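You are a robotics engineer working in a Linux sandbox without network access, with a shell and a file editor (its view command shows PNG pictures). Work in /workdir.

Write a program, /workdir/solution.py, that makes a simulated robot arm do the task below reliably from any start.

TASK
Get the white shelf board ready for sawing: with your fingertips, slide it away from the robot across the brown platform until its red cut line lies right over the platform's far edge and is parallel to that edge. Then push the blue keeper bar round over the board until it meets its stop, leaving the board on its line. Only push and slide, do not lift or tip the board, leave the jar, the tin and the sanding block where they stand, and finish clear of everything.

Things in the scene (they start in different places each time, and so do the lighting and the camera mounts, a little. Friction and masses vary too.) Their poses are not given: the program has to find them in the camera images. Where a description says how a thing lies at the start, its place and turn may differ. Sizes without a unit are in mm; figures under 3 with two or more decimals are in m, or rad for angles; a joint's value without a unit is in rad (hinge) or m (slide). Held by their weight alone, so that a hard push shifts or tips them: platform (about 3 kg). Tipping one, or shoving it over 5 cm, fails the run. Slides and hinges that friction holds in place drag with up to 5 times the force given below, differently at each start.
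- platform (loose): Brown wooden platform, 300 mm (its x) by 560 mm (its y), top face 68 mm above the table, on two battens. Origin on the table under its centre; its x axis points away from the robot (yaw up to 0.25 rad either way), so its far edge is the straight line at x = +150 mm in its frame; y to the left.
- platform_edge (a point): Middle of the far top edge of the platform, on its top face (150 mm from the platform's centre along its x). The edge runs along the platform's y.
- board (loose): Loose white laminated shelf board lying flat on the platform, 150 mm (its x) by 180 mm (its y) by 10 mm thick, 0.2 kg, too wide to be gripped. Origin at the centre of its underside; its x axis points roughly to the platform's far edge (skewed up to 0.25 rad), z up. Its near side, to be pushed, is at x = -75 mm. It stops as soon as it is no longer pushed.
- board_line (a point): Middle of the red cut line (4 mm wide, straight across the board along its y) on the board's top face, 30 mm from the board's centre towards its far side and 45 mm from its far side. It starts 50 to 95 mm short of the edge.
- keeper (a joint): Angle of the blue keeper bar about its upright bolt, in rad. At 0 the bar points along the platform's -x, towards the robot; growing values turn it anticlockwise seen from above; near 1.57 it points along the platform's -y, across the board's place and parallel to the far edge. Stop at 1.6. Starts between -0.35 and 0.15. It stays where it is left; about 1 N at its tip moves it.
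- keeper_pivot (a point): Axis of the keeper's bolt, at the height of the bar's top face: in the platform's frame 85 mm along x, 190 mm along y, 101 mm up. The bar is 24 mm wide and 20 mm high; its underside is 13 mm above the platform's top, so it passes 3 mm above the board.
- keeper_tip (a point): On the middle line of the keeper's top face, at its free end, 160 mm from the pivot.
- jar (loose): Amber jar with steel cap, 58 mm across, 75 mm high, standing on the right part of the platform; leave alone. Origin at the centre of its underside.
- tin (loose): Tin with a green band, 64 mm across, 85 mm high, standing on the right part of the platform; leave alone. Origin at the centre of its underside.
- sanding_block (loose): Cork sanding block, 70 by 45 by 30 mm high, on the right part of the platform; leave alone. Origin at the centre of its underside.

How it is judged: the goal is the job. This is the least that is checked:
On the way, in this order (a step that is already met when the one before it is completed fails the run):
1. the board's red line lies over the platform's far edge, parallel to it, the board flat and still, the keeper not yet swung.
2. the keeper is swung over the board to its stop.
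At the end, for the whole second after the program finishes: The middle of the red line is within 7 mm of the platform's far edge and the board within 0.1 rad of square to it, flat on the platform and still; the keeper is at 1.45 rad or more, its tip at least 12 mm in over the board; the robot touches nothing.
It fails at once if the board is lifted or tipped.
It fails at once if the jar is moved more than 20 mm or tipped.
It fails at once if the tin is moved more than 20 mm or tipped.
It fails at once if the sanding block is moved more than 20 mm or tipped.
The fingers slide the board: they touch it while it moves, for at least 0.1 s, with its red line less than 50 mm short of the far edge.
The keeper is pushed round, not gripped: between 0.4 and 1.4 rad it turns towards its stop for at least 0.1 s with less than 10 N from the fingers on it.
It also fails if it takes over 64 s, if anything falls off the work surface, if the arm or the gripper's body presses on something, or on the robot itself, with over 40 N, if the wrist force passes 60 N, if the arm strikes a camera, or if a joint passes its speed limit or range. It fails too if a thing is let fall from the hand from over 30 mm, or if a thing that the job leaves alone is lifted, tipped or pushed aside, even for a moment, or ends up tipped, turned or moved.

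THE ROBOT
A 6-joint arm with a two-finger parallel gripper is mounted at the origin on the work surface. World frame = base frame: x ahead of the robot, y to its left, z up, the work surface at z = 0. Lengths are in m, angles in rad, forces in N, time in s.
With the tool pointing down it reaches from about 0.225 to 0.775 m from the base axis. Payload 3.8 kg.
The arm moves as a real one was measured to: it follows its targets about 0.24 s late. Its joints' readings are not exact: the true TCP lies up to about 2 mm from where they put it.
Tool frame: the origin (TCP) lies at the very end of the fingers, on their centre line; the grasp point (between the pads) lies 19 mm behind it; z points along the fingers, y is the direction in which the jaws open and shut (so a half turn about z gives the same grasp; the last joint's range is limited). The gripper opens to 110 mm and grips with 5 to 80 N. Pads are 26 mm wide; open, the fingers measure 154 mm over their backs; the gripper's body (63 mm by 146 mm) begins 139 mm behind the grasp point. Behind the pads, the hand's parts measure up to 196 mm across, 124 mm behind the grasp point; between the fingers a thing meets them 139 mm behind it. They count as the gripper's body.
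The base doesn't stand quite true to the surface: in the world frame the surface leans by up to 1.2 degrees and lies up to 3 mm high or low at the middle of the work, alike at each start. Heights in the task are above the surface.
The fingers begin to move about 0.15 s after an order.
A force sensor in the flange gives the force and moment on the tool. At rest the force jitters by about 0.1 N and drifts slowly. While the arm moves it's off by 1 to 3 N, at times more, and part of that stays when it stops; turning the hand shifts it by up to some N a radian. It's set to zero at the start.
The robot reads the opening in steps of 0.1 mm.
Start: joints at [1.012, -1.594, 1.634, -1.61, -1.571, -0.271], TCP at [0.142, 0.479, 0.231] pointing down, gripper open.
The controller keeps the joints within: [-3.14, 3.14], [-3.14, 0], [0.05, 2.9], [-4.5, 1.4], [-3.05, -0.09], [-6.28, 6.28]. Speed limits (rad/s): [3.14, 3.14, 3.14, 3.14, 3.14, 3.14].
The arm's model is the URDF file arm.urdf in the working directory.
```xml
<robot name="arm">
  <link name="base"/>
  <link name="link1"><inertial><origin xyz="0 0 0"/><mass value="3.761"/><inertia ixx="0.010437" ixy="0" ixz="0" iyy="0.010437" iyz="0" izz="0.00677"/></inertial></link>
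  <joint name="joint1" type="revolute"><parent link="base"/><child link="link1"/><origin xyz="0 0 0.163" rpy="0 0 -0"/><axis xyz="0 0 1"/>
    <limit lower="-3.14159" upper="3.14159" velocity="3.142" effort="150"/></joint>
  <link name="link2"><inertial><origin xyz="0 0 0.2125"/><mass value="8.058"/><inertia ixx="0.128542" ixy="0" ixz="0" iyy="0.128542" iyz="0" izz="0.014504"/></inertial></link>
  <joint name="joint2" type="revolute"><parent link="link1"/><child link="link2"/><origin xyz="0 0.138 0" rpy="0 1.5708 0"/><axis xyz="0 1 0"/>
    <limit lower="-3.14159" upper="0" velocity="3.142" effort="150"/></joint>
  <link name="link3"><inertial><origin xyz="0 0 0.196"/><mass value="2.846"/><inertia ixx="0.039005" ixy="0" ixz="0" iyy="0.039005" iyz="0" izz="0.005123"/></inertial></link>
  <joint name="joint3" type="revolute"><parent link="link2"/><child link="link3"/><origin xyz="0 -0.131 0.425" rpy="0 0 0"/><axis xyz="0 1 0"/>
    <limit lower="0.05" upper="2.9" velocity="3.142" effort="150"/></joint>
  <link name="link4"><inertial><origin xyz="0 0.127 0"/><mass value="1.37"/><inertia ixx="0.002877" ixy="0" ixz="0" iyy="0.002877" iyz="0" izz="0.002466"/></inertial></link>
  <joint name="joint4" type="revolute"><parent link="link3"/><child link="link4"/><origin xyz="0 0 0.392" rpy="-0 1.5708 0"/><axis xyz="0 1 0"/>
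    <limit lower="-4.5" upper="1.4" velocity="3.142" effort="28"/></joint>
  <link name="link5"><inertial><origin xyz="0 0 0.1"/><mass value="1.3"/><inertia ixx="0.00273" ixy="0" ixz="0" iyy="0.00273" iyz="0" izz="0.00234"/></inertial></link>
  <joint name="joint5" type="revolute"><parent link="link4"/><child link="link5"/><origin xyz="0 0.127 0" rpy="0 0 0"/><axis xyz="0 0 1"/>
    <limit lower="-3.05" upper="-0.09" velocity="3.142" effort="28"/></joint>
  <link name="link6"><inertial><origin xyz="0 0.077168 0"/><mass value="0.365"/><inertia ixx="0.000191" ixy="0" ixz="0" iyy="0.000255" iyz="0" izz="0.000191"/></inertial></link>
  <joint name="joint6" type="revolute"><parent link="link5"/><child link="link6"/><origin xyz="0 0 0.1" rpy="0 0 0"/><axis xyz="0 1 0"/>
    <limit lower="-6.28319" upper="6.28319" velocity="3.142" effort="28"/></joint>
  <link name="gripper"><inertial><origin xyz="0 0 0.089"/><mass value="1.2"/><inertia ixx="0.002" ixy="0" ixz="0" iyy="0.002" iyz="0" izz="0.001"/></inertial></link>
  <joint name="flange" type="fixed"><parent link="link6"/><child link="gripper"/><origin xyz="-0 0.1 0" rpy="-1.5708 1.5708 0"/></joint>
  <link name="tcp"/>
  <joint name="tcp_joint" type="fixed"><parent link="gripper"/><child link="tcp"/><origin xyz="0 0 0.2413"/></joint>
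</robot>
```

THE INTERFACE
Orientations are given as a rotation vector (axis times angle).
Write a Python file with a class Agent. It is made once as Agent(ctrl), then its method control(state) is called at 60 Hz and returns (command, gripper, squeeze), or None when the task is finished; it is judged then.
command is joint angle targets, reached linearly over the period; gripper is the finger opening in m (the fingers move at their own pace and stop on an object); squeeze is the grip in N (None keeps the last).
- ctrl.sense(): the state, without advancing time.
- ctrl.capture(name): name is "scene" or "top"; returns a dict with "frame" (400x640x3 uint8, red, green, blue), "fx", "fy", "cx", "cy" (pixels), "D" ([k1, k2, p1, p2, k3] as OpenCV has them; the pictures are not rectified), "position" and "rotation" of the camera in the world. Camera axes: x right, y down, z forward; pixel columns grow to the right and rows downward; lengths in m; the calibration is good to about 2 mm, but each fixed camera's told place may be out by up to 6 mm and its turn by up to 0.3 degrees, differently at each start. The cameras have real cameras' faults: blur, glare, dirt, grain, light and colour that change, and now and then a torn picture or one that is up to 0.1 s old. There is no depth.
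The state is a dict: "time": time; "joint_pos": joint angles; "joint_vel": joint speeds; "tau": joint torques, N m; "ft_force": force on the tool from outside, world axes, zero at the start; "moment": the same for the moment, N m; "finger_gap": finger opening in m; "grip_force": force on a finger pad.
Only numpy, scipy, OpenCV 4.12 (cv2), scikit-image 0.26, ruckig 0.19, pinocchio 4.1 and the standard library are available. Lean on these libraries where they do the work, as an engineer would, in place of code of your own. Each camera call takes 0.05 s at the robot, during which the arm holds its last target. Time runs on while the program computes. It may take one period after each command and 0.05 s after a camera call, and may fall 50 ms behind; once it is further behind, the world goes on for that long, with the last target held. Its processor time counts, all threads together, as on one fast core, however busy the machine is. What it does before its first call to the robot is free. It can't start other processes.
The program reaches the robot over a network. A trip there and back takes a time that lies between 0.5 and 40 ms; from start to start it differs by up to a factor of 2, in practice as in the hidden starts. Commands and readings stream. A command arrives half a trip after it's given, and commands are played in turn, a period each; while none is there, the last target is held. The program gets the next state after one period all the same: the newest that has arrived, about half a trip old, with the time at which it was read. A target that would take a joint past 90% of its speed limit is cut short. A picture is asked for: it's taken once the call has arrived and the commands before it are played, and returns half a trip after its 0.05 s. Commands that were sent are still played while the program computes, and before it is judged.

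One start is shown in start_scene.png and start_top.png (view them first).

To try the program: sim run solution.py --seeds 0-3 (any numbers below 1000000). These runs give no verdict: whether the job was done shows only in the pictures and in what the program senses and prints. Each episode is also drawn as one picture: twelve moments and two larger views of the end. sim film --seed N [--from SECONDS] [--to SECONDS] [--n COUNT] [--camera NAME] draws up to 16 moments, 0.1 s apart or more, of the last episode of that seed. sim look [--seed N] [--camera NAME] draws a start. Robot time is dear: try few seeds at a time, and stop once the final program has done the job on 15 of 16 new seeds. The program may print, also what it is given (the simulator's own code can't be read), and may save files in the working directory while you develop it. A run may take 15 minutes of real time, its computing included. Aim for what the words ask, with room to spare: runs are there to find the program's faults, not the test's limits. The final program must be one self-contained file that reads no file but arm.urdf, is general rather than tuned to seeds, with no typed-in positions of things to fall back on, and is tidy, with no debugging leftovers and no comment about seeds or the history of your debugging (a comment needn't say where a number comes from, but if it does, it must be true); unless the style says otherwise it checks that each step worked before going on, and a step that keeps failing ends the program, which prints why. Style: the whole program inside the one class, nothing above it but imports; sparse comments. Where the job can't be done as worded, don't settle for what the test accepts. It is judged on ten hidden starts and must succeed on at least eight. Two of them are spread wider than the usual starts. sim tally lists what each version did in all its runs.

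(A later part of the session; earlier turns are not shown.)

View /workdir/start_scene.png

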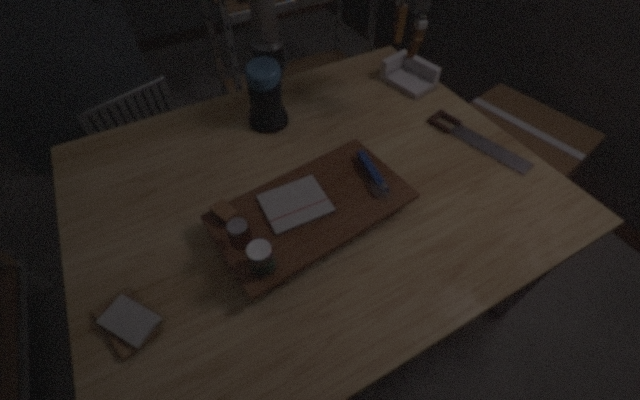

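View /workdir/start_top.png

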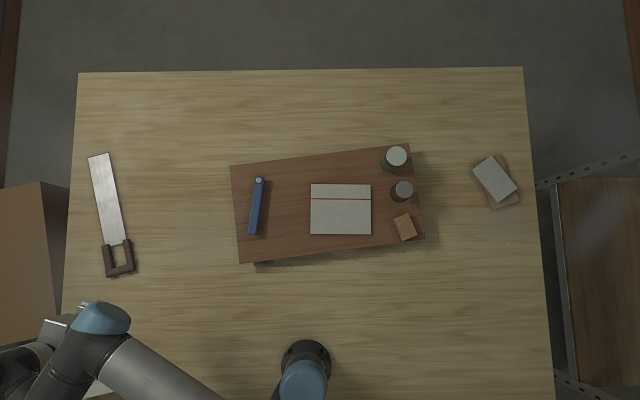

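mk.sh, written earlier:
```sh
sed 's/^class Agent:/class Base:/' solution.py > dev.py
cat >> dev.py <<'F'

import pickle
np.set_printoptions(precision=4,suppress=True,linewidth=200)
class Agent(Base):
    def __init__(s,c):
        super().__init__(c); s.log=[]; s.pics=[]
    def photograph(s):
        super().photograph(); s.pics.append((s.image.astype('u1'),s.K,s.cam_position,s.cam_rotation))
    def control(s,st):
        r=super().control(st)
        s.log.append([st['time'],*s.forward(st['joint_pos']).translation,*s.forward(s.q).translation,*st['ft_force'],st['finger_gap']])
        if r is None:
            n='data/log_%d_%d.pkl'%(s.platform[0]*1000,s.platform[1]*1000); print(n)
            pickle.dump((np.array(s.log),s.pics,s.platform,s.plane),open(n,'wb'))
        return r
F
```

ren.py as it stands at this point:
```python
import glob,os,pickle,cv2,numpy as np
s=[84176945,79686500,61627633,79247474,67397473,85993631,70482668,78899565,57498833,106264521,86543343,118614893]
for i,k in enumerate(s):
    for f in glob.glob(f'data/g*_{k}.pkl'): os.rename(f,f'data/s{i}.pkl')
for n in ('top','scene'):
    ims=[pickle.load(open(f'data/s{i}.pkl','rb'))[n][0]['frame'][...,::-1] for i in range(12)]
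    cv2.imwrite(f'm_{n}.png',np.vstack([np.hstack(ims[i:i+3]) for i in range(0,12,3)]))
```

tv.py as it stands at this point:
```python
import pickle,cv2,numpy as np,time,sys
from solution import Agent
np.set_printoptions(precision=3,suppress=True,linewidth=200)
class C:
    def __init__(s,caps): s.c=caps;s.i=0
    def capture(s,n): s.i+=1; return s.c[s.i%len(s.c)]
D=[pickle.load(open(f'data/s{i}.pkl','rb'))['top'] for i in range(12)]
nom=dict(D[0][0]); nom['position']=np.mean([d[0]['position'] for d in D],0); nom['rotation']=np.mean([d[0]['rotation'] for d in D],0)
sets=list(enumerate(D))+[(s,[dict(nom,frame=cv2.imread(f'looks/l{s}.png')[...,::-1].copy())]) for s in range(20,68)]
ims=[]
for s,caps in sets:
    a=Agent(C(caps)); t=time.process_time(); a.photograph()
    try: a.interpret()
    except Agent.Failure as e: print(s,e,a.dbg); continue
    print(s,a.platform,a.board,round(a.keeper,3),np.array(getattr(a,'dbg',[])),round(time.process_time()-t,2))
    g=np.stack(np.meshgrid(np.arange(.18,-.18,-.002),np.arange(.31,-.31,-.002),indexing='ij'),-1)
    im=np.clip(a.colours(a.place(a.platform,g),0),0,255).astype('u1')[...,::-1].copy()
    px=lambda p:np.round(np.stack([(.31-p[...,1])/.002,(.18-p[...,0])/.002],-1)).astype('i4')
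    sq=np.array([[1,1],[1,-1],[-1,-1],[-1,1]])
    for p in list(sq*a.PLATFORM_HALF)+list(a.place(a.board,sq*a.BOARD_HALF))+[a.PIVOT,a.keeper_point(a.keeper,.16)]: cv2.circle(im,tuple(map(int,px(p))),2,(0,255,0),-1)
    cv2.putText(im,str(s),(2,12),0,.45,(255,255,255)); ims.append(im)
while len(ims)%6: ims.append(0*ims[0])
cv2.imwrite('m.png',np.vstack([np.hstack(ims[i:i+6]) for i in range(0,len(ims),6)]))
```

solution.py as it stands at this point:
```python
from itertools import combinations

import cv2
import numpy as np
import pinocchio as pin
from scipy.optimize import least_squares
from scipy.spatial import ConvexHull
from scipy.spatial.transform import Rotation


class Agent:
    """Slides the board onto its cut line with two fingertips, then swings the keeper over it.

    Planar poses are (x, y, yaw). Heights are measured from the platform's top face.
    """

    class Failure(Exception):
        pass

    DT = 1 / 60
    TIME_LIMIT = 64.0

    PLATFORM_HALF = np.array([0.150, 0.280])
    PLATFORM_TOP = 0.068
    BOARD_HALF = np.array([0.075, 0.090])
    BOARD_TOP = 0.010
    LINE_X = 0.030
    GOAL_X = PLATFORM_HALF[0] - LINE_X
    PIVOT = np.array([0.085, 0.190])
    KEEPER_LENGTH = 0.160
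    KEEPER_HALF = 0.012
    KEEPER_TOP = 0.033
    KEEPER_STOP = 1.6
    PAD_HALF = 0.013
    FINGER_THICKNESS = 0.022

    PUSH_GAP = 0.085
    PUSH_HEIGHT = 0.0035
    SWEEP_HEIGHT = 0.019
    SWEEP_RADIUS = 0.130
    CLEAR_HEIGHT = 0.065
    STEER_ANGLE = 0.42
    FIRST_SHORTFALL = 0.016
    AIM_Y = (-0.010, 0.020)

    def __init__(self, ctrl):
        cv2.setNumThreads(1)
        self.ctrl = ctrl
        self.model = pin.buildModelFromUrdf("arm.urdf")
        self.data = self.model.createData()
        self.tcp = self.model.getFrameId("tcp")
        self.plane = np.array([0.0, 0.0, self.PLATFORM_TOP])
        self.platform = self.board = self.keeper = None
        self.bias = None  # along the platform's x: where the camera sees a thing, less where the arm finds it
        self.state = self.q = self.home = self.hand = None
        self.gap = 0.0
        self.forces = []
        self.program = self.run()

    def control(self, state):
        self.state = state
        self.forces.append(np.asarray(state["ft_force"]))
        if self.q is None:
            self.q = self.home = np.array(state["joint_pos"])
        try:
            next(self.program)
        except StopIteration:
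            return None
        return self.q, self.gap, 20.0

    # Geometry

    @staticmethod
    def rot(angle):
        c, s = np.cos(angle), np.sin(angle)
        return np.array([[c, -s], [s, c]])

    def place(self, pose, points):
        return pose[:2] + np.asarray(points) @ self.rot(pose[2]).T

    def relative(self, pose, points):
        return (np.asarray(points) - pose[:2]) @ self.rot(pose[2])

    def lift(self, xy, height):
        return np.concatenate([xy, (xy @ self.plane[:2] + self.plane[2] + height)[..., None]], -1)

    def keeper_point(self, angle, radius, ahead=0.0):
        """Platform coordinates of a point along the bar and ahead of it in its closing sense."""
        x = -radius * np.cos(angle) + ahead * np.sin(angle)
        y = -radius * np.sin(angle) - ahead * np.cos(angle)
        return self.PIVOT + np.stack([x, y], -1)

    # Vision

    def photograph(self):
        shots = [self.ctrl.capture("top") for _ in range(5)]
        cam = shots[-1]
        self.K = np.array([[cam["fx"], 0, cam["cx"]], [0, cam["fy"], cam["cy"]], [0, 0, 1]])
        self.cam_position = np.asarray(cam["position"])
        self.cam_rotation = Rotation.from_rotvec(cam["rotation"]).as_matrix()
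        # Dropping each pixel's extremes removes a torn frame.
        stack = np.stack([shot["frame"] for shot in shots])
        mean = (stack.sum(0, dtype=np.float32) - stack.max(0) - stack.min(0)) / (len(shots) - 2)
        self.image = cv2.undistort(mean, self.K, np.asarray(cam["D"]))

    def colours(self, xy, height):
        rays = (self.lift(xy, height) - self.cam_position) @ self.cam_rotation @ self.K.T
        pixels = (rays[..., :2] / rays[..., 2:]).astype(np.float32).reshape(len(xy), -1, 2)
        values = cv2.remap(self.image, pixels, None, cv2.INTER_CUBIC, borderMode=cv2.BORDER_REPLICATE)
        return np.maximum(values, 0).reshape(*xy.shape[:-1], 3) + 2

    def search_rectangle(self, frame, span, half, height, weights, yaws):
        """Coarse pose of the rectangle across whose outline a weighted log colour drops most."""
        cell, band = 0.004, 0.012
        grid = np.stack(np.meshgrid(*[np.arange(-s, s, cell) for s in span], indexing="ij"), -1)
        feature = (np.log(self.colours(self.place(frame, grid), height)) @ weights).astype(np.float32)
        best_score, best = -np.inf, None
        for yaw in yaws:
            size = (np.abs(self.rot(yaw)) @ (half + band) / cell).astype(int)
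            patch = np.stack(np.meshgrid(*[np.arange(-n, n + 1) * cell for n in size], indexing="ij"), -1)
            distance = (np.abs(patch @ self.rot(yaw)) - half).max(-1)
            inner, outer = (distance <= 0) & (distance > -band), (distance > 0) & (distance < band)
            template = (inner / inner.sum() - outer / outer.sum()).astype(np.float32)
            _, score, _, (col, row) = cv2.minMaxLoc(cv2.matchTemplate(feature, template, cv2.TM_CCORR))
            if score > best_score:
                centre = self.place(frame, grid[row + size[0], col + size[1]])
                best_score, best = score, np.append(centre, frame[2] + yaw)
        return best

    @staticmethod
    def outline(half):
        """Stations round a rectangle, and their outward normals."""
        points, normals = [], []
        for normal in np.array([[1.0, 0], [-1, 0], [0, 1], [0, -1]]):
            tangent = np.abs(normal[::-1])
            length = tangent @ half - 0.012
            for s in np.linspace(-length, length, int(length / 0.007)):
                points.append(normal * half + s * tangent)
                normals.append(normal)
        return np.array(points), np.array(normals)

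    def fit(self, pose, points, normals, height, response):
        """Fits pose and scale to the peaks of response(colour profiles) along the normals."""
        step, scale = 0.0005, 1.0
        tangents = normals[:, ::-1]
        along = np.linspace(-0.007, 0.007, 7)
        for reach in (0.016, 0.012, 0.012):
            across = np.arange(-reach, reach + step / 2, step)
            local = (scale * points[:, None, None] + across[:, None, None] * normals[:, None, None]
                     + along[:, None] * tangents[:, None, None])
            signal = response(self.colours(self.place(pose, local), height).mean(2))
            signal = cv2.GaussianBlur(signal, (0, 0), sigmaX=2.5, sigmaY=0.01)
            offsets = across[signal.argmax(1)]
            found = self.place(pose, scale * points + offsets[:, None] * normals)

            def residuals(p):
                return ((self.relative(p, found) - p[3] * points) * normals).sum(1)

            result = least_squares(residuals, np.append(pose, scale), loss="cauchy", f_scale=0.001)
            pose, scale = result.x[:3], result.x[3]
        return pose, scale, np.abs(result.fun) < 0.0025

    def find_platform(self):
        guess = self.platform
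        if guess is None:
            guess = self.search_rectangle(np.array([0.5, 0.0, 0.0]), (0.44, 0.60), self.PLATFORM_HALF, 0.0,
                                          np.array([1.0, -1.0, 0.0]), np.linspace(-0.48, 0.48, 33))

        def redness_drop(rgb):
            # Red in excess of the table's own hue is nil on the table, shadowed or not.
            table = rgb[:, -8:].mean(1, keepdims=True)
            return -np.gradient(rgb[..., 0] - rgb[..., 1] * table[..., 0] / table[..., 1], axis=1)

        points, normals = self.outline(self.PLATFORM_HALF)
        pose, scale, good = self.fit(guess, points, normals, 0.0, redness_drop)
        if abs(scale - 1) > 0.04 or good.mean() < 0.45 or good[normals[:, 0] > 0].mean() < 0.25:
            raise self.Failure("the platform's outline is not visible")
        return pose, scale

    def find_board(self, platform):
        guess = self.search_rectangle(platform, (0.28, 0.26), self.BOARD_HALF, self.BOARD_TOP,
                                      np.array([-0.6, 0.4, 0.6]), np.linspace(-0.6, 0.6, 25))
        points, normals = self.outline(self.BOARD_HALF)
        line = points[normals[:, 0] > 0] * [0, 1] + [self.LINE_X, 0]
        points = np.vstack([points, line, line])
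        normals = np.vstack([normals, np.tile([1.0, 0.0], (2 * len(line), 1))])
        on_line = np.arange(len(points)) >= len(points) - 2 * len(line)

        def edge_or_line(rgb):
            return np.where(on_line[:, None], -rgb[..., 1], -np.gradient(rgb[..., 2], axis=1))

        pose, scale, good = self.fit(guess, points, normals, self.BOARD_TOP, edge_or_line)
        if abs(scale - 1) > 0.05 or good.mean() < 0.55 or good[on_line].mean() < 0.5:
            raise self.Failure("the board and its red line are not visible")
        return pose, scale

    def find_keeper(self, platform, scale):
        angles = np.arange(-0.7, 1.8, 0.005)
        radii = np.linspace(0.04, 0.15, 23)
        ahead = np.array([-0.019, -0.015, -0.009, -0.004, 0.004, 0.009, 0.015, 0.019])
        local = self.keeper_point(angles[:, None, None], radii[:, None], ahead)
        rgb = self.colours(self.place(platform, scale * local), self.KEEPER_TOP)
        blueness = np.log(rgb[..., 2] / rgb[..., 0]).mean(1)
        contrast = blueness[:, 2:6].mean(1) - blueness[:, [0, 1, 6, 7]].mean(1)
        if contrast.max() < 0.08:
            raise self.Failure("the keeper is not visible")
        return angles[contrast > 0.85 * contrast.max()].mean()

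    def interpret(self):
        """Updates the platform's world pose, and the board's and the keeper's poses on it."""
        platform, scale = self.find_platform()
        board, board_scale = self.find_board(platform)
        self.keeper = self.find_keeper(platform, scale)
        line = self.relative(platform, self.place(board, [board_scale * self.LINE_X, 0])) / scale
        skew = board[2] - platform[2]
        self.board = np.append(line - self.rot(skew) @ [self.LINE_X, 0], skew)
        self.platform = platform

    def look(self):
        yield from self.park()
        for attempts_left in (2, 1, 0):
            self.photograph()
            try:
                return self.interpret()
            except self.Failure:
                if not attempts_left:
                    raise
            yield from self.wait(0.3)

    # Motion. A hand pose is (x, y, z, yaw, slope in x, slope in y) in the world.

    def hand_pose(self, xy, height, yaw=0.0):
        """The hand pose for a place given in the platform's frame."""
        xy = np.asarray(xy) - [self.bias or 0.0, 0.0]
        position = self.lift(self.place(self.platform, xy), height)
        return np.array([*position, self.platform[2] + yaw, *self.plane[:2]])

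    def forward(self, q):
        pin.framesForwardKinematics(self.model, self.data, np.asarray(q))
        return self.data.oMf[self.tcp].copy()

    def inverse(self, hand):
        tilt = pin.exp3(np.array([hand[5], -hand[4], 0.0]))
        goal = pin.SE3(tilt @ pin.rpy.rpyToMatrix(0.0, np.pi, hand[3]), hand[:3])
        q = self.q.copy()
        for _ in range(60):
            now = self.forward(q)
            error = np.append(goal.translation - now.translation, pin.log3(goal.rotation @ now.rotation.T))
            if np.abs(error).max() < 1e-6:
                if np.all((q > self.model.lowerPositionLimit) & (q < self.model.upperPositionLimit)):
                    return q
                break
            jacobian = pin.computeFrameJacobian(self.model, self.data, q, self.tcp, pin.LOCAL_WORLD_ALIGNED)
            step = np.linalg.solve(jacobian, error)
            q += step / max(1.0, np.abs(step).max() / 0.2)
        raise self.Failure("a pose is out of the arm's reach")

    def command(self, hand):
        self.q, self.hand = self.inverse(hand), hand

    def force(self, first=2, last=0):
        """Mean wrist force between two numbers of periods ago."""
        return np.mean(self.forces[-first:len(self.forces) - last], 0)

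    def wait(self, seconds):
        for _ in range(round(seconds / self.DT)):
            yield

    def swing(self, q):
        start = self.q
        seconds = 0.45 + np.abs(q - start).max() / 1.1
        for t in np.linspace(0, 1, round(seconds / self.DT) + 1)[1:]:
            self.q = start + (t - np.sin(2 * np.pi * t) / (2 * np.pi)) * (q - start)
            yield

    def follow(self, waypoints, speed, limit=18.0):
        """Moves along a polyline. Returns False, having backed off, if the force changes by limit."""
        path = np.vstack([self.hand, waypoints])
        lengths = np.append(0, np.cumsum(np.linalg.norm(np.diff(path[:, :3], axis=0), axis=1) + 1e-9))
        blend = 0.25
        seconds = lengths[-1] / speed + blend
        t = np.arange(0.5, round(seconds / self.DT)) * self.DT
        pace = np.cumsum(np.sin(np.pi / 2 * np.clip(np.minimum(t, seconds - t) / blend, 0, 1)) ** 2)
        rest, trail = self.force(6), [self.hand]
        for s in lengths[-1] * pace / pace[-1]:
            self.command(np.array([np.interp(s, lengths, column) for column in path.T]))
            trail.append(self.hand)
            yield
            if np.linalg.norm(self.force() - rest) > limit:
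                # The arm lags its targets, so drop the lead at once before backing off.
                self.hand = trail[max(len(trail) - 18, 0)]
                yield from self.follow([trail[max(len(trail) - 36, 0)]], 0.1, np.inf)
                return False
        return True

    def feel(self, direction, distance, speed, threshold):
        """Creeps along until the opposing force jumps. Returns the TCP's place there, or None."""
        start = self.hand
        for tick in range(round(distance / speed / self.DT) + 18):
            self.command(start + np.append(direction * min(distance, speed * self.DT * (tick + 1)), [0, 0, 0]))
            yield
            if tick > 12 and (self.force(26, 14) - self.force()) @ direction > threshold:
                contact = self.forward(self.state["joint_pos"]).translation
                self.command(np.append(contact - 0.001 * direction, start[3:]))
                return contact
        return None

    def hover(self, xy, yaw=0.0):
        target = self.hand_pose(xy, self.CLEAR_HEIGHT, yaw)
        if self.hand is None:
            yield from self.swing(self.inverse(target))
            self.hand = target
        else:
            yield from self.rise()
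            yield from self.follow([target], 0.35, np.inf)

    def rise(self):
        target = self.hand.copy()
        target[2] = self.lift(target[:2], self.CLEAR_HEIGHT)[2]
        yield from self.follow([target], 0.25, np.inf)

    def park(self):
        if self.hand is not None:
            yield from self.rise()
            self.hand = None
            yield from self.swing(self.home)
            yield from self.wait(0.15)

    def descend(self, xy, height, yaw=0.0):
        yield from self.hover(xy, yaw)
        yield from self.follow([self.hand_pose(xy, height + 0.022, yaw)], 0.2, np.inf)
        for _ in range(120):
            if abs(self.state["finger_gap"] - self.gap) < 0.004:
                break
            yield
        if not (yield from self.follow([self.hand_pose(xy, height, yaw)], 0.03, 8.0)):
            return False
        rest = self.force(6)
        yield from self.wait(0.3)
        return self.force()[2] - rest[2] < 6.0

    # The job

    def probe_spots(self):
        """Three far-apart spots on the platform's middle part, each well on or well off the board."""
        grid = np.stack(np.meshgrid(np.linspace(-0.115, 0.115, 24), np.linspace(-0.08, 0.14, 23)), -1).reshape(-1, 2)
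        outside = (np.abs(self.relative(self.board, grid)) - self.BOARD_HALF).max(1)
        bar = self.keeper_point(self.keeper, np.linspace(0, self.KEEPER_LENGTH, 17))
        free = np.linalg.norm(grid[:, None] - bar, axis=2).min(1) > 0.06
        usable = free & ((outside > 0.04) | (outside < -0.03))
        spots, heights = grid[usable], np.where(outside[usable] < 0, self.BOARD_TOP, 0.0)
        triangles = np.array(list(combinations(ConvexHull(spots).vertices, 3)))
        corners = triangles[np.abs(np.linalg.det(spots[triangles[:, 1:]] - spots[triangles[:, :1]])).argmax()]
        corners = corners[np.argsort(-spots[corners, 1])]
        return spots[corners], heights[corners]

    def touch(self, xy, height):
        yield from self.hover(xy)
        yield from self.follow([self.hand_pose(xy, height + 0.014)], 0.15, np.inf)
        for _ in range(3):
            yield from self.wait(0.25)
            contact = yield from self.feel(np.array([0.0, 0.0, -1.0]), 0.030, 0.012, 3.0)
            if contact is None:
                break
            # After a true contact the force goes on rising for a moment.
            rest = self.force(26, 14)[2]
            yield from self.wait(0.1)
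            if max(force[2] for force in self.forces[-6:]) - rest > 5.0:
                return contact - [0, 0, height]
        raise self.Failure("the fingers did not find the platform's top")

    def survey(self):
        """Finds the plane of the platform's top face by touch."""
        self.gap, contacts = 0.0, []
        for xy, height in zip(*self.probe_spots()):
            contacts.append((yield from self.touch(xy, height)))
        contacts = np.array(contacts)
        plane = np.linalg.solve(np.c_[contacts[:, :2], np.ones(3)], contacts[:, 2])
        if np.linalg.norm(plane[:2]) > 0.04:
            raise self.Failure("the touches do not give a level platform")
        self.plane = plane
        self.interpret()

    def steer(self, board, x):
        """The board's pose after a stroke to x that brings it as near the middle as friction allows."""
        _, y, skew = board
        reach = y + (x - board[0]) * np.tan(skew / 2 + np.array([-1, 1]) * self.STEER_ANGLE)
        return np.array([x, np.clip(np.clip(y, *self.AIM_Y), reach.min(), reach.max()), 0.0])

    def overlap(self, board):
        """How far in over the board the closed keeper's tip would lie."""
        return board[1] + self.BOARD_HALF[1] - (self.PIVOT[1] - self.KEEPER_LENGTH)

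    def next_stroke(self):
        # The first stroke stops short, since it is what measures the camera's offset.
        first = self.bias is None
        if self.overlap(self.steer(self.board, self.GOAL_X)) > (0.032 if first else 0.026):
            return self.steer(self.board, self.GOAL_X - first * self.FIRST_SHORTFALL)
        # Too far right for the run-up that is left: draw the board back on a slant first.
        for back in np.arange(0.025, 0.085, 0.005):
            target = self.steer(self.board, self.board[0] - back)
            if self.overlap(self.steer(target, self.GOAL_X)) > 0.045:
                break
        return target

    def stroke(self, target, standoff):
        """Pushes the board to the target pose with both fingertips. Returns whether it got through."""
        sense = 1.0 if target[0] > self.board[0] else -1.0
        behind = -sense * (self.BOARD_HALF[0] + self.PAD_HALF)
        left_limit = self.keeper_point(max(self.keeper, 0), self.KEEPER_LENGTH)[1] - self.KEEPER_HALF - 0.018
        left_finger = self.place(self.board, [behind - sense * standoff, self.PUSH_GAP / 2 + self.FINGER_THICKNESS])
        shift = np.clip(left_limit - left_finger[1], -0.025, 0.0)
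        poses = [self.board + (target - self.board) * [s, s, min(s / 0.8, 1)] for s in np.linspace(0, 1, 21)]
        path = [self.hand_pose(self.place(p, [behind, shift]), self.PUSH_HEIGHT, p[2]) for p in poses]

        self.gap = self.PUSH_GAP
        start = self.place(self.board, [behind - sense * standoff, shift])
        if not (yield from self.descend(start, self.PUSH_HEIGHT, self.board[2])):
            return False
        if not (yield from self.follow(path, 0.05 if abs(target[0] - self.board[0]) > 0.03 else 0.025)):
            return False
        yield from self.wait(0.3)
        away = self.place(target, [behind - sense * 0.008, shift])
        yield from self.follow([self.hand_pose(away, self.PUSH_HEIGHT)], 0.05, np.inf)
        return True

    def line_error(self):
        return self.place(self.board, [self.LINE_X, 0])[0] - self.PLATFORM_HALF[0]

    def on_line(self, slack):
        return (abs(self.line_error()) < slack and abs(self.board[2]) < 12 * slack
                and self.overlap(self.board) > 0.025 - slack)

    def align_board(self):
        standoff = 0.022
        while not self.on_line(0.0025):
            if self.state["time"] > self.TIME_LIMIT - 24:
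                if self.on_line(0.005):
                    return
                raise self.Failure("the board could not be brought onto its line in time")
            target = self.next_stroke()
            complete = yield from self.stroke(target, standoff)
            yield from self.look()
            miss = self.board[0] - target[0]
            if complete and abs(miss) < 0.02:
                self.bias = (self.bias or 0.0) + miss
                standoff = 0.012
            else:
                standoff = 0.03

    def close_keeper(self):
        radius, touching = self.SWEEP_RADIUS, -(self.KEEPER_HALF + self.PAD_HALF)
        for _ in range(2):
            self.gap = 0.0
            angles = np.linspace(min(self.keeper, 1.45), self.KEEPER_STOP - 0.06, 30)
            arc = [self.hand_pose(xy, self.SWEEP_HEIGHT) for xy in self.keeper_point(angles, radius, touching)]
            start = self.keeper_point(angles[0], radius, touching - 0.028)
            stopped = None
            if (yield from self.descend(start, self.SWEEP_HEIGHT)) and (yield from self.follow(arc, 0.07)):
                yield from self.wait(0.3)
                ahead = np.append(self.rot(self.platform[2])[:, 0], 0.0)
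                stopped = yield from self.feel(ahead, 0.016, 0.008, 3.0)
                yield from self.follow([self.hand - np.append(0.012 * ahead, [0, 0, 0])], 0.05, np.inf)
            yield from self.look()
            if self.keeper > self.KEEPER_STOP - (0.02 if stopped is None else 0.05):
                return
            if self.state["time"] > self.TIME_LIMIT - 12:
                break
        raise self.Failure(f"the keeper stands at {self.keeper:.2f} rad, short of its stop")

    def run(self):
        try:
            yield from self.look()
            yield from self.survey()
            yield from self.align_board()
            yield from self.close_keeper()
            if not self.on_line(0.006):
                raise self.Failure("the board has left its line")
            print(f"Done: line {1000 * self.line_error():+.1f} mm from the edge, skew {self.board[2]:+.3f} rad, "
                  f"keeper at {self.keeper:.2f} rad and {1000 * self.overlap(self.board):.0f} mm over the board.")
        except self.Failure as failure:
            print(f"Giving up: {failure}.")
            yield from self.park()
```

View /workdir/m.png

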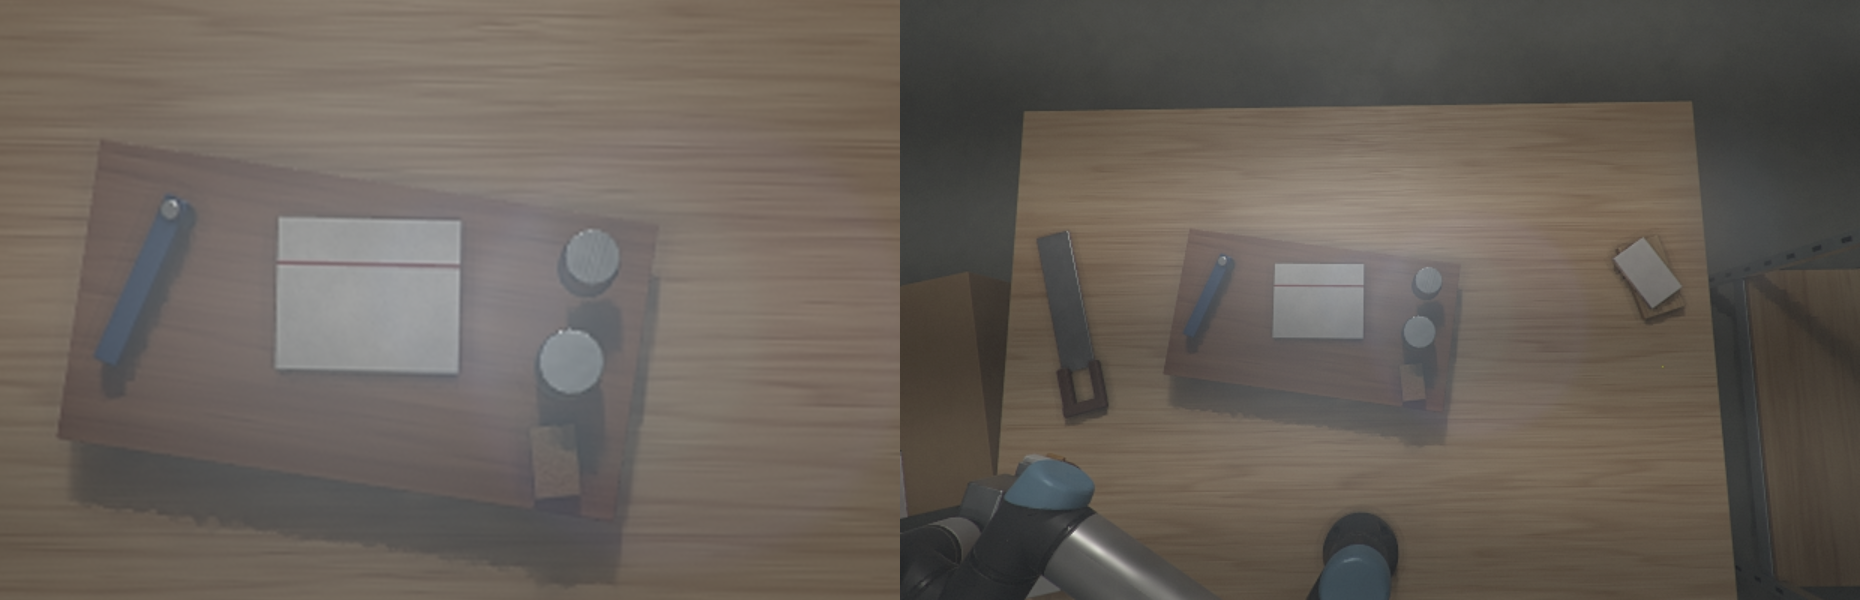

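```bash
cd /workdir; for s in $(seq 68 167); do f=$(sim look --seed $s --camera top | awk '{print $2}'); mv $f looks/l$s.png; done
cp solution.py old.py
python3 - <<'E'
s=open('solution.py').read()
def rep(a,b):
    global s
    assert s.count(a)==1,a
    s=s.replace(a,b)
rep("np.array([1.0, -1.0, 0.0]), np.linspace(-0.48","np.array([1.0, -1.7, 0.7]), np.linspace(-0.48")
rep('''            # Red in excess of the table's own hue is nil on the table, shadowed or not.
            table = rgb[:, -8:].mean(1, keepdims=True)
            return -np.gradient(rgb[..., 0] - rgb[..., 1] * table[..., 0] / table[..., 1], axis=1)
''','''            # Colour at right angles to both the table's and grey is blind to shadows and to glare.
            axis = np.cross(rgb[:, -8:].mean((0, 1)), np.ones(3))
            return -np.gradient(rgb @ axis, axis=1)
''')
open('solution.py','w').write(s)
E
cat > stress.py <<'E'
import pickle,cv2,numpy as np,sys,importlib
from multiprocessing import Pool
np.set_printoptions(precision=4,suppress=True,linewidth=200)
Agent=importlib.import_module(sys.argv[1]).Agent
class C:
    def __init__(s,caps): s.c=caps;s.i=0
    def capture(s,n): s.i+=1; return s.c[s.i%len(s.c)]
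D={i:pickle.load(open(f'data/s{i}.pkl','rb'))['top'] for i in [*range(12),1000]}
nom=dict(D[0][0]); nom['position']=np.mean([d[0]['position'] for d in D.values()],0); nom['rotation']=np.mean([d[0]['rotation'] for d in D.values()],0)
for s in range(20,168): D[s]=[dict(nom,frame=cv2.imread(f'looks/l{s}.png')[...,::-1].copy())]
def see(caps):
    a=Agent(C(caps)); a.photograph()
    try: a.interpret()
    except Agent.Failure as e: return str(e)
    return np.r_[a.platform,a.board,a.keeper]
def job(s):
    r=np.random.default_rng(s); c=see(D[s])
    v,u=np.mgrid[:400,:640]; al=r.uniform(.4,.7)*np.exp(-((u-r.uniform(230,430))**2+(v-r.uniform(140,260))**2)/2/r.uniform(40,130)**2)[...,None]
    col=r.uniform(110,240)*r.uniform(.88,1.05,3)
    h=see([dict(k,frame=np.clip(k['frame']*(1-al)+al*col+r.normal(0,2,(400,640,3)),0,255).astype('u1')) for k in (D[s]*5)[:5]])
    return s,c,h
if __name__=='__main__':
    R=Pool(4).map(job,list(D)); E=[]
    for s,c,h in R:
        if isinstance(c,str) or isinstance(h,str): print(s,c,'|',h)
        else:
            E.append(abs(c-h))
            if abs(c-h)[3]>.0012 or abs(c-h).max()>.02: print(s,'diff',c-h)
    print(len(R),np.max(E,0),np.mean(E,0)); pickle.dump(R,open(sys.argv[1]+'.res','wb'))
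    A=np.array([c for s,c,h in R if not isinstance(c,str)]); print(A.min(0),A.max(0))
E
export OMP_NUM_THREADS=1 OPENBLAS_NUM_THREADS=1; python3 stress.py old | tail -40; echo NEW; python3 stress.py solution
```

```text
1000 the board and its red line are not visible | the board and its red line are not visible
46 [ 0.555   0.0109  0.0786  0.067  -0.0263  0.1376  0.1   ] | the board and its red line are not visible
76 diff [-0.0002 -0.0004 -0.0015  0.0001  0.0004  0.0011  0.5922]
90 the keeper is not visible | the board and its red line are not visible
99 diff [ 0.0253 -0.0992  0.0001  0.      0.0997  0.0001 -0.1225]
123 the keeper is not visible | [ 0.4928 -0.2016 -0.1534  0.0295  0.0222 -0.112  -0.0925]
133 [0.5484 0.026  0.0677 0.001  0.0481 0.1872 0.025 ] | the board and its red line are not visible
135 [ 0.547   0.0357  0.2426 -0.0132 -0.0272  0.0009 -0.22  ] | the board and its red line are not visible
153 [ 0.5634  0.0084  0.1559 -0.0351  0.1221  0.0417 -0.2125] | the keeper is not visible
156 [ 0.5365 -0.0652 -0.236   0.0363 -0.0606  0.1176 -0.145 ] | the keeper is not visible
165 [ 0.5241 -0.0572  0.2161  0.0638 -0.0236  0.2414 -0.03  ] | the keeper is not visible
161 [0.0253 0.0992 0.0026 0.0006 0.0997 0.0038 0.5922] [0.0003 0.0008 0.0005 0.0001 0.0008 0.0007 0.0071]
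[ 0.404  -0.2133 -0.2667 -0.0598 -0.0702 -0.25   -0.3275] [0.5737 0.1335 0.2613 0.07   0.1238 0.2484 1.7575]
NEW
50 diff [ 0.0004 -0.0023 -0.0007  0.0006  0.002   0.0008 -0.0375]
110 diff [ 0.0005 -0.0011  0.0017 -0.0004  0.001  -0.0026 -0.02  ]
151 [ 0.4943 -0.134   0.081  -0.03   -0.0324  0.2034 -0.2225] | the platform's outline is not visible
153 [ 0.5632  0.0085  0.1556 -0.035   0.1219  0.0419 -0.2075] | the keeper is not visible
165 [ 0.5241 -0.0571  0.216   0.0638 -0.0237  0.2409 -0.03  ] | the platform's outline is not visible
161 [0.0007 0.0023 0.0051 0.0009 0.002  0.0045 0.0375] [0.0001 0.0002 0.0008 0.0001 0.0002 0.0009 0.0033]
[ 0.4038 -0.2136 -0.2672 -0.0599 -0.0702 -0.2502 -0.3275] [0.5736 0.1733 0.2616 0.0699 0.1219 0.2482 0.1725]
```

```bash
cd /workdir; python3 - <<'E'
import pickle,numpy as np,cv2
np.set_printoptions(precision=3,suppress=True)
a=pickle.load(open('old.res','rb'));b=pickle.load(open('solution.res','rb'))
for (s,c,_),(_,d,_) in zip(a,b):
    if isinstance(c,str) or abs(c-d).max()>.012: print(s,c,d)
ims=[cv2.resize(cv2.imread(f'looks/l{s}.png')[80:320,170:490],None,fx=2,fy=2) for s in (153,123,90,76,151,165)]
cv2.imwrite('m.png',np.vstack([np.hstack(ims[:3]),np.hstack(ims[3:])]))
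E
```

View /workdir/m.png

```text
1000 the board and its red line are not visible [ 0.47   0.093 -0.15   0.036 -0.007  0.129 -0.26 ]
76 [0.536 0.067 0.099 0.045 0.093 0.234 1.758] [ 0.525  0.173  0.099  0.045 -0.011  0.233  0.13 ]
90 the keeper is not visible [ 0.486 -0.12  -0.042 -0.016  0.058  0.179 -0.072]
99 [ 0.573 -0.065  0.249 -0.057  0.124  0.029 -0.087] [ 0.547  0.034  0.249 -0.057  0.024  0.03   0.035]
123 the keeper is not visible [ 0.493 -0.202 -0.154  0.029  0.022 -0.113 -0.092]
```

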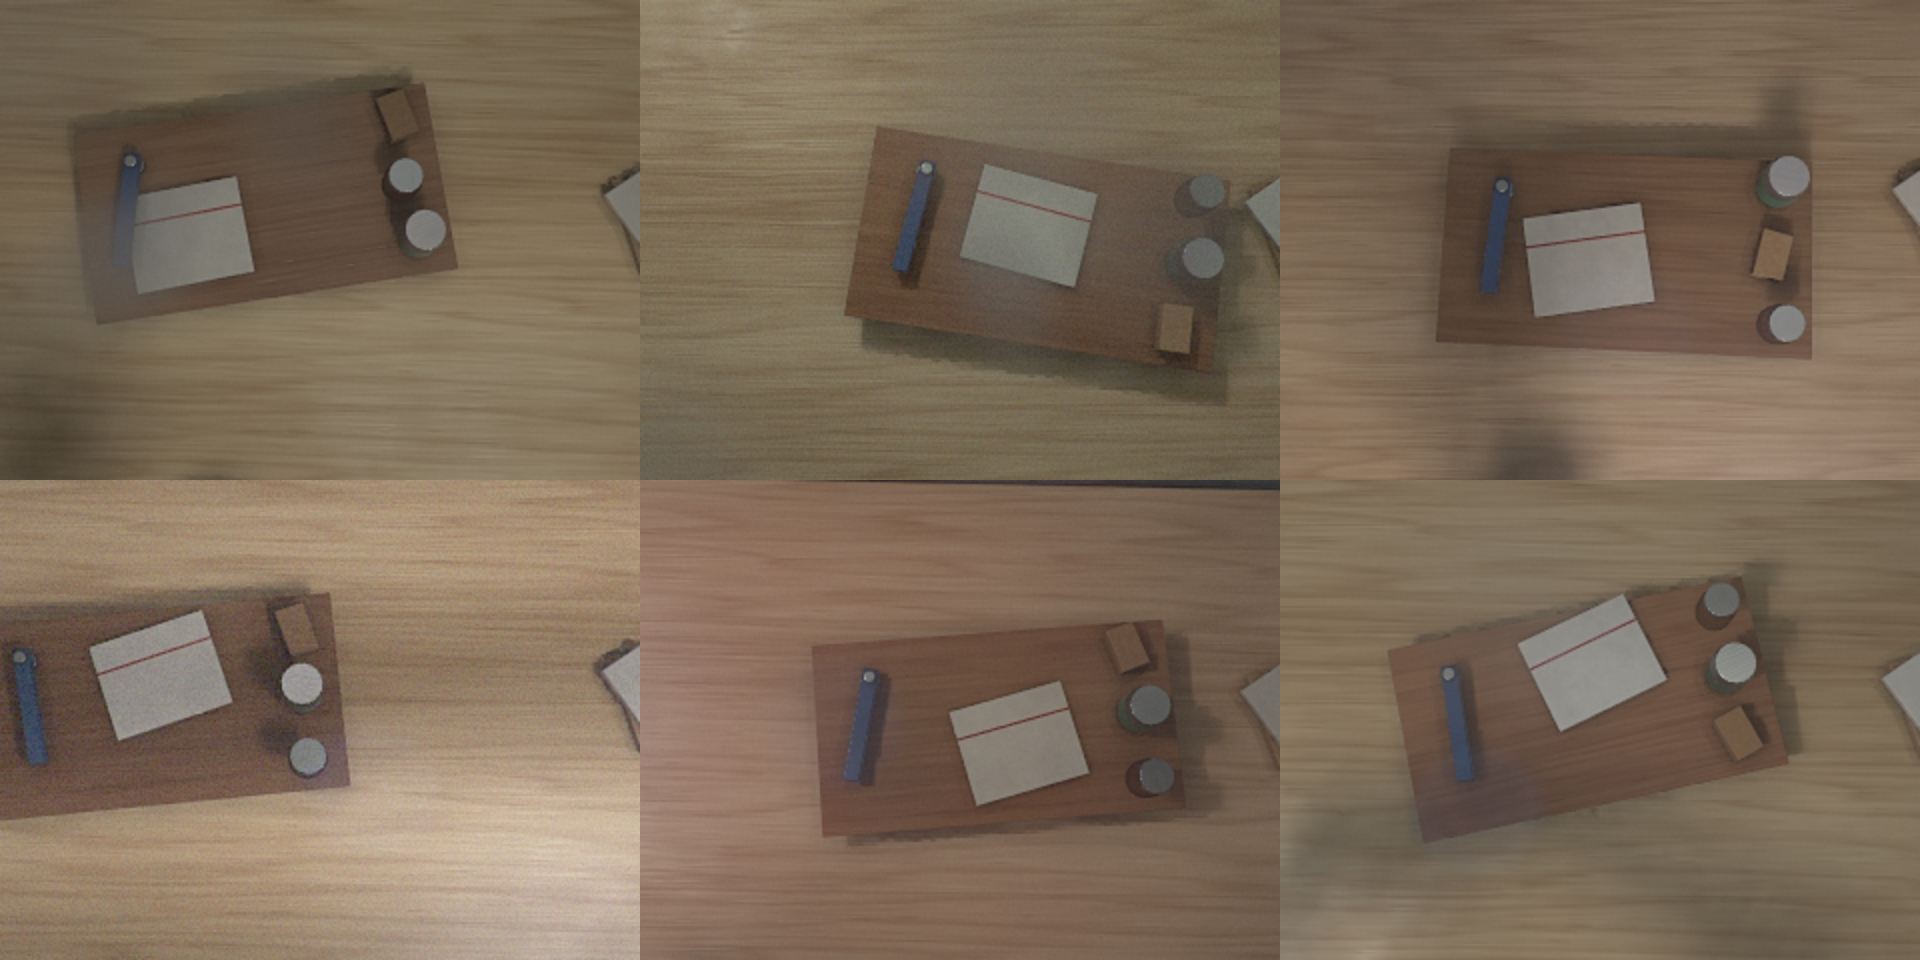

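```bash
cd /workdir; for s in $(seq 168 267); do f=$(sim look --seed $s --camera top | awk '{print $2}'); mv $f looks/l$s.png; done; sed -i 's/range(20,168)/range(20,268)/' stress.py; export OMP_NUM_THREADS=1 OPENBLAS_NUM_THREADS=1; python3 stress.py solution; python3 - <<'E'
import pickle,numpy as np,cv2
np.set_printoptions(precision=3,suppress=True,linewidth=200)
b=pickle.load(open('solution.res','rb'))
for s,c,_ in b:
    if isinstance(c,str): continue
    if abs(c[4])>.072 or c[3]<-.047 or c[3]>.072 or abs(c[5])>.255 or c[6]>.155 or abs(c[1]+.02)>.15 or abs(c[2])>.28: print(s,c)
E
```

```text
50 diff [ 0.0004 -0.0023 -0.0007  0.0006  0.002   0.0008 -0.0375]
110 diff [ 0.0005 -0.0011  0.0017 -0.0004  0.001  -0.0026 -0.02  ]
151 [ 0.4943 -0.134   0.081  -0.03   -0.0324  0.2034 -0.2225] | the platform's outline is not visible
153 [ 0.5632  0.0085  0.1556 -0.035   0.1219  0.0419 -0.2075] | the keeper is not visible
165 [ 0.5241 -0.0571  0.216   0.0638 -0.0237  0.2409 -0.03  ] | the platform's outline is not visible
261 [0.0007 0.0023 0.0051 0.0009 0.002  0.0045 0.0375] [0.0001 0.0002 0.0008 0.0001 0.0002 0.0009 0.0031]
[ 0.4038 -0.2251 -0.2672 -0.0611 -0.0702 -0.2502 -0.3275] [0.5783 0.1733 0.2791 0.0699 0.1396 0.2482 0.185 ]
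43 [ 0.537 -0.207  0.16  -0.046  0.008 -0.119  0.138]
72 [ 0.518 -0.182 -0.214  0.042 -0.003 -0.226 -0.28 ]
76 [ 0.525  0.173  0.099  0.045 -0.011  0.233  0.13 ]
78 [ 0.487  0.134  0.178 -0.039  0.04  -0.087 -0.072]
79 [ 0.527  0.006 -0.218 -0.06  -0.024 -0.063 -0.005]
92 [ 0.511  0.013 -0.102 -0.043  0.064 -0.248  0.17 ]
98 [ 0.46   0.132 -0.095  0.004 -0.04  -0.226  0.153]
99 [ 0.547  0.034  0.249 -0.057  0.024  0.03   0.035]
100 [ 0.508 -0.026 -0.247  0.068  0.004  0.201  0.173]
117 [ 0.49  -0.214 -0.062 -0.058  0.054 -0.055 -0.277]
121 [ 0.512 -0.051  0.052 -0.058  0.093 -0.059 -0.18 ]
123 [ 0.493 -0.202 -0.154  0.029  0.022 -0.113 -0.092]
128 [ 0.482 -0.012 -0.037 -0.022 -0.064  0.172  0.155]
138 [ 0.555  0.034  0.204  0.064  0.005 -0.165  0.155]
147 [ 0.479  0.029  0.039 -0.051  0.073  0.1   -0.137]
153 [ 0.563  0.008  0.156 -0.035  0.122  0.042 -0.207]
162 [ 0.523 -0.185  0.179 -0.02   0.055 -0.145 -0.327]
168 [ 0.523 -0.187  0.132 -0.022 -0.016 -0.005  0.078]
171 [ 0.551 -0.045 -0.101 -0.052 -0.033 -0.028 -0.02 ]
182 [ 0.499 -0.158 -0.12  -0.054  0.086 -0.125 -0.322]
189 [ 0.518 -0.225  0.139 -0.    -0.018 -0.222 -0.155]
197 [ 0.437  0.135  0.012  0.018  0.035 -0.24   0.145]
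201 [ 0.554  0.071  0.073 -0.061 -0.059  0.024 -0.222]
205 [ 0.505 -0.204 -0.127  0.002 -0.014 -0.203 -0.11 ]
211 [ 0.518 -0.117  0.049 -0.041  0.14   0.035 -0.21 ]
216 [ 0.518 -0.089  0.058 -0.059  0.086 -0.017 -0.205]
221 [ 0.535 -0.173  0.083 -0.011 -0.028 -0.151  0.083]
222 [ 0.525  0.079  0.177 -0.049 -0.061  0.021 -0.07 ]
225 [ 0.538  0.062 -0.151 -0.026 -0.03   0.117  0.185]
235 [ 0.429 -0.198 -0.202  0.032 -0.    -0.072 -0.227]
245 [ 0.432 -0.004 -0.199 -0.011  0.012 -0.116  0.165]
251 [ 0.508  0.028 -0.073 -0.047  0.009 -0.178  0.078]
254 [ 0.49  -0.123 -0.179 -0.04   0.086  0.125 -0.14 ]
```

```bash
cd /workdir; python3 - <<'E'
s=open('solution.py').read()
def rep(a,b):
    global s
    assert s.count(a)==1,a
    s=s.replace(a,b)
rep("(0.28, 0.26)","(0.28, 0.32)")
rep("contrast.max() < 0.08","contrast.max() < 0.04")
rep("    PAD_HALF =","    POST_RADIUS = 0.018\n    PAD_HALF =")
rep("    SWEEP_HEIGHT =","    DRAG_FORCE = 8.0\n    SWEEP_HEIGHT =")
rep('''        if abs(scale - 1) > 0.04 or good.mean() < 0.45 or good[normals[:, 0] > 0].mean() < 0.25:
''','''        worst_side = min(good[(normals == normal).all(1)].mean() for normal in np.unique(normals, axis=0))
        self.dbg=(scale,good.mean(),worst_side)
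        if abs(scale - 1) > 0.04 or good.mean() < 0.45 or worst_side < 0.2:
''')
rep('''    def touch(self, xy, height):
        yield from self.hover(xy)
        yield from self.follow([self.hand_pose(xy, height + 0.014)], 0.15, np.inf)
''','''    def touch(self, xy, height, yaw=0.0):
        yield from self.hover(xy, yaw)
        yield from self.follow([self.hand_pose(xy, height + 0.014, yaw)], 0.15, np.inf)
''')
a=s.index("    def stroke(self"); b=s.index("    def line_error")
s=s[:a]+'''    def route(self, target):
        return [self.board + (target - self.board) * [s, s, min(s / 0.8, 1)] for s in np.linspace(0, 1, 21)]

    def left_limit(self):
        """How far left a finger may go and stay clear of the open keeper."""
        return self.keeper_point(max(self.keeper, 0), self.KEEPER_LENGTH)[1] - self.KEEPER_HALF - 0.018

    def finger_shift(self, behind):
        """How far off the board's middle the hand must push to stay clear of the keeper."""
        left_finger = self.place(self.board, [behind, self.PUSH_GAP / 2 + self.FINGER_THICKNESS])
        return min(self.left_limit() - left_finger[1], 0.0)

    def keeper_in_way(self, target):
        gaps = [np.maximum(np.abs(self.relative(p, self.PIVOT)) - self.BOARD_HALF, 0) for p in self.route(target)]
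        return (np.linalg.norm(gaps, axis=1).min() < self.POST_RADIUS + 0.006
                or self.finger_shift(-self.BOARD_HALF[0] - self.PAD_HALF) < -0.022)

    def drag_right(self):
        """Slides the board out from beside the keeper, with both fingertips resting on its top."""
        self.gap, yaw = self.PUSH_GAP, np.pi / 2
        start = np.array([self.board[0], min(self.board[1], self.left_limit() - self.PAD_HALF)])
        travel = self.board[1] - self.AIM_Y[1] - 0.010
        contact = yield from self.touch(start, self.BOARD_TOP, yaw)
        yield from self.wait(0.4)
        rest = self.force(6)[2]
        height = self.BOARD_TOP + contact[2] - self.lift(contact[:2], 0.0)[2]
        ticks = np.linspace(0, np.pi, round((0.5 + travel / 0.04) / self.DT))
        for s in np.pad((1 - np.cos(ticks)) / 2, (45, 18), mode="edge"):
            height += 5e-5 * (self.force()[2] - rest - self.DRAG_FORCE) * self.DT
            self.command(self.hand_pose(start - [0, s * travel], height, yaw))
            yield
            if self.force()[2] - rest > 3 * self.DRAG_FORCE:
                return

    def stroke(self, target, standoff):
        """Pushes the board to the target pose with both fingertips. Returns whether it got through."""
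        sense = 1.0 if target[0] > self.board[0] else -1.0
        behind = -sense * (self.BOARD_HALF[0] + self.PAD_HALF)
        shift = self.finger_shift(behind - sense * standoff)
        path = [self.hand_pose(self.place(p, [behind, shift]), self.PUSH_HEIGHT, p[2]) for p in self.route(target)]

'''+s[s.index("        self.gap = self.PUSH_GAP\n",a):]
rep('''            complete = yield from self.stroke(target, standoff)
''','''            if self.keeper_in_way(target):
                yield from self.drag_right()
                yield from self.look()
                continue
            complete = yield from self.stroke(target, standoff)
''')
open('solution.py','w').write(s)
E
sed -i 's/except Agent.Failure as e: return str(e)/except Agent.Failure as e: return str(e)+str(getattr(a,"dbg",""))\n    if hasattr(a,"dbg") and a.dbg[2]<.45: print("low",a.dbg)/' stress.py
export OMP_NUM_THREADS=1 OPENBLAS_NUM_THREADS=1; python3 stress.py solution; python3 - <<'E'
import pickle,numpy as np
from solution import Agent
np.set_printoptions(precision=3,suppress=True,linewidth=200)
a=Agent(None)
for s,c,_ in pickle.load(open('solution.res','rb')):
    a.board,a.keeper=c[3:6],c[6]; t=a.next_stroke(); a.probe_spots()
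    if a.keeper_in_way(t) or t[0]<a.board[0]: print(s,'drag' if a.keeper_in_way(t) else 'back',c[3:],t)
E
sh mk.sh; sed -i 's/^    def photograph(s):/    def interpret(s):\n        super().interpret(); print(s.state["time"],s.platform,s.board,s.keeper)\n&/' dev.py; sim run dev.py --seeds 211,153
```

```text
low (np.float64(0.9948717237054338), np.float64(0.49122807017543857), np.float64(0.2631578947368421))
low (np.float64(1.0162976032463915), np.float64(0.49122807017543857), np.float64(0.42105263157894735))
low (np.float64(1.0174146659762462), np.float64(0.5087719298245614), np.float64(0.4473684210526316))
low (np.float64(1.0034822399774808), np.float64(0.5614035087719298), np.float64(0.3157894736842105))
low (np.float64(0.9886080665623924), np.float64(0.7017543859649122), np.float64(0.34210526315789475))
low (np.float64(0.997990681721799), np.float64(0.7631578947368421), np.float64(0.4473684210526316))
low (np.float64(1.009630362452432), np.float64(0.6666666666666666), np.float64(0.34210526315789475))
low (np.float64(1.014726149618633), np.float64(0.7192982456140351), np.float64(0.2894736842105263))
low (np.float64(1.0121503043599103), np.float64(0.6578947368421053), np.float64(0.21052631578947367))
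low (np.float64(1.006474112297351), np.float64(0.6578947368421053), np.float64(0.42105263157894735))
low (np.float64(1.0188114529845944), np.float64(0.6403508771929824), np.float64(0.4473684210526316))
low (np.float64(0.9939919543175986), np.float64(0.7368421052631579), np.float64(0.4473684210526316))
low (np.float64(0.9960154459496011), np.float64(0.6754385964912281), np.float64(0.3157894736842105))
low (np.float64(0.9861567455553581), np.float64(0.5789473684210527), np.float64(0.3157894736842105))
low (np.float64(0.997548266869113), np.float64(0.6228070175438597), np.float64(0.34210526315789475))
low (np.float64(1.0054965363852415), np.float64(0.7719298245614035), np.float64(0.42105263157894735))
low (np.float64(1.0117770595203712), np.float64(0.6140350877192983), np.float64(0.2894736842105263))
low (np.float64(1.0120913095743527), np.float64(0.5526315789473685), np.float64(0.23684210526315788))
1000 [ 0.4696  0.0933 -0.1502  0.0357 -0.007   0.1285 -0.26  ] | the platform's outline is not visible(np.float64(1.0087172417540915), np.float64(0.4649122807017544), np.float64(0.15789473684210525))
50 diff [ 0.0004 -0.0023 -0.0007  0.0006  0.002   0.0008 -0.0375]
110 [ 0.4882  0.0027 -0.0206 -0.0059 -0.0458  0.101   0.09  ] | the platform's outline is not visible(np.float64(1.0064531919183808), np.float64(0.5350877192982456), np.float64(0.15789473684210525))
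151 [ 0.4943 -0.134   0.081  -0.03   -0.0324  0.2034 -0.2225] | the platform's outline is not visible(np.float64(1.0435886215972008), np.float64(0.5526315789473685), np.float64(0.21052631578947367))
165 [ 0.5241 -0.0571  0.216   0.0638 -0.0237  0.2409 -0.03  ] | the platform's outline is not visible(np.float64(1.0516608270732146), np.float64(0.40350877192982454), np.float64(0.10526315789473684))
228 [ 0.4916 -0.0618 -0.1268 -0.0374 -0.0064  0.2303 -0.22  ] | the platform's outline is not visible(np.float64(0.9923788658801723), np.float64(0.5877192982456141), np.float64(0.13157894736842105))
261 [0.0007 0.0023 0.0051 0.0007 0.002  0.0045 0.0375] [0.0001 0.0002 0.0008 0.0001 0.0002 0.0009 0.003 ]
[ 0.4038 -0.2251 -0.2672 -0.0611 -0.0702 -0.2502 -0.3275] [0.5783 0.1733 0.2791 0.0699 0.1396 0.2482 0.185 ]
153 drag [-0.035  0.122  0.042 -0.207] [0.104 0.063 0.   ]
211 drag [-0.041  0.14   0.035 -0.21 ] [0.104 0.078 0.   ]
249 back [ 0.047 -0.061 -0.079 -0.03 ] [ 0.022 -0.049  0.   ]
265 back [ 0.059 -0.064 -0.03  -0.005] [ 0.034 -0.052  0.   ]
seed 211: ran (55.02 s, 0.2 s of it while the program computed)
  peaks (forces smoothed over 0.04 s; joint_speed as a share of its limit): {'wrist_N': 11.49, 'joint_speed': 0.54}
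  printed:
    0.0 [ 0.5181 -0.1398  0.0697] [-0.04    0.1414  0.0323] -0.22999999999999954
    11.25 [ 0.5177 -0.1399  0.07  ] [-0.04    0.1415  0.0326] -0.22999999999999954
    22.55 [ 0.5176 -0.14    0.07  ] [-0.0391  0.0302  0.0351] -0.22999999999999954
    33.275 [ 0.5177 -0.1401  0.0701] [0.0985 0.0207 0.0058] -0.22999999999999954
    41.825 [ 0.5178 -0.1399  0.0704] [0.1201 0.0201 0.0044] -0.2274999999999995
    53.45 [ 0.5178 -0.14    0.0707] [0.12   0.0201 0.0041] 1.5875000000000021
    Done: line -0.0 mm from the edge, skew +0.004 rad, keeper at 1.59 rad and 80 mm over the board.
    data/log_517_-139.pkl
seed 153: ran (51.68 s, 0.11 s of it while the program computed)
  peaks (forces smoothed over 0.04 s; joint_speed as a share of its limit): {'wrist_N': 11.81, 'joint_speed': 0.57}
  printed:
    0.0 [0.5557 0.0145 0.176 ] [-0.035   0.1225  0.0414] -0.21749999999999955
    10.6083 [0.5549 0.014  0.1764] [-0.0349  0.1228  0.0413] -0.2199999999999995
    21.1917 [0.555  0.0139 0.1763] [-0.0344  0.0308  0.043 ] -0.21249999999999952
    31.2167 [0.5549 0.0138 0.1767] [0.1042 0.0205 0.0054] -0.21749999999999955
    39.0167 [0.555  0.0139 0.1765] [0.1199 0.0202 0.0051] -0.21499999999999952
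    50.1083 [0.5551 0.0138 0.1764] [0.1198 0.0204 0.0058] 1.582500000000002
    Done: line -0.2 mm from the edge, skew +0.006 rad, keeper at 1.58 rad and 80 mm over the board.
    data/log_555_13.pkl
seed 153 drawn, picture: /workdir/pics/film_28_153.png
seed 211 drawn, picture: /workdir/pics/film_28_211.png
2 run
```

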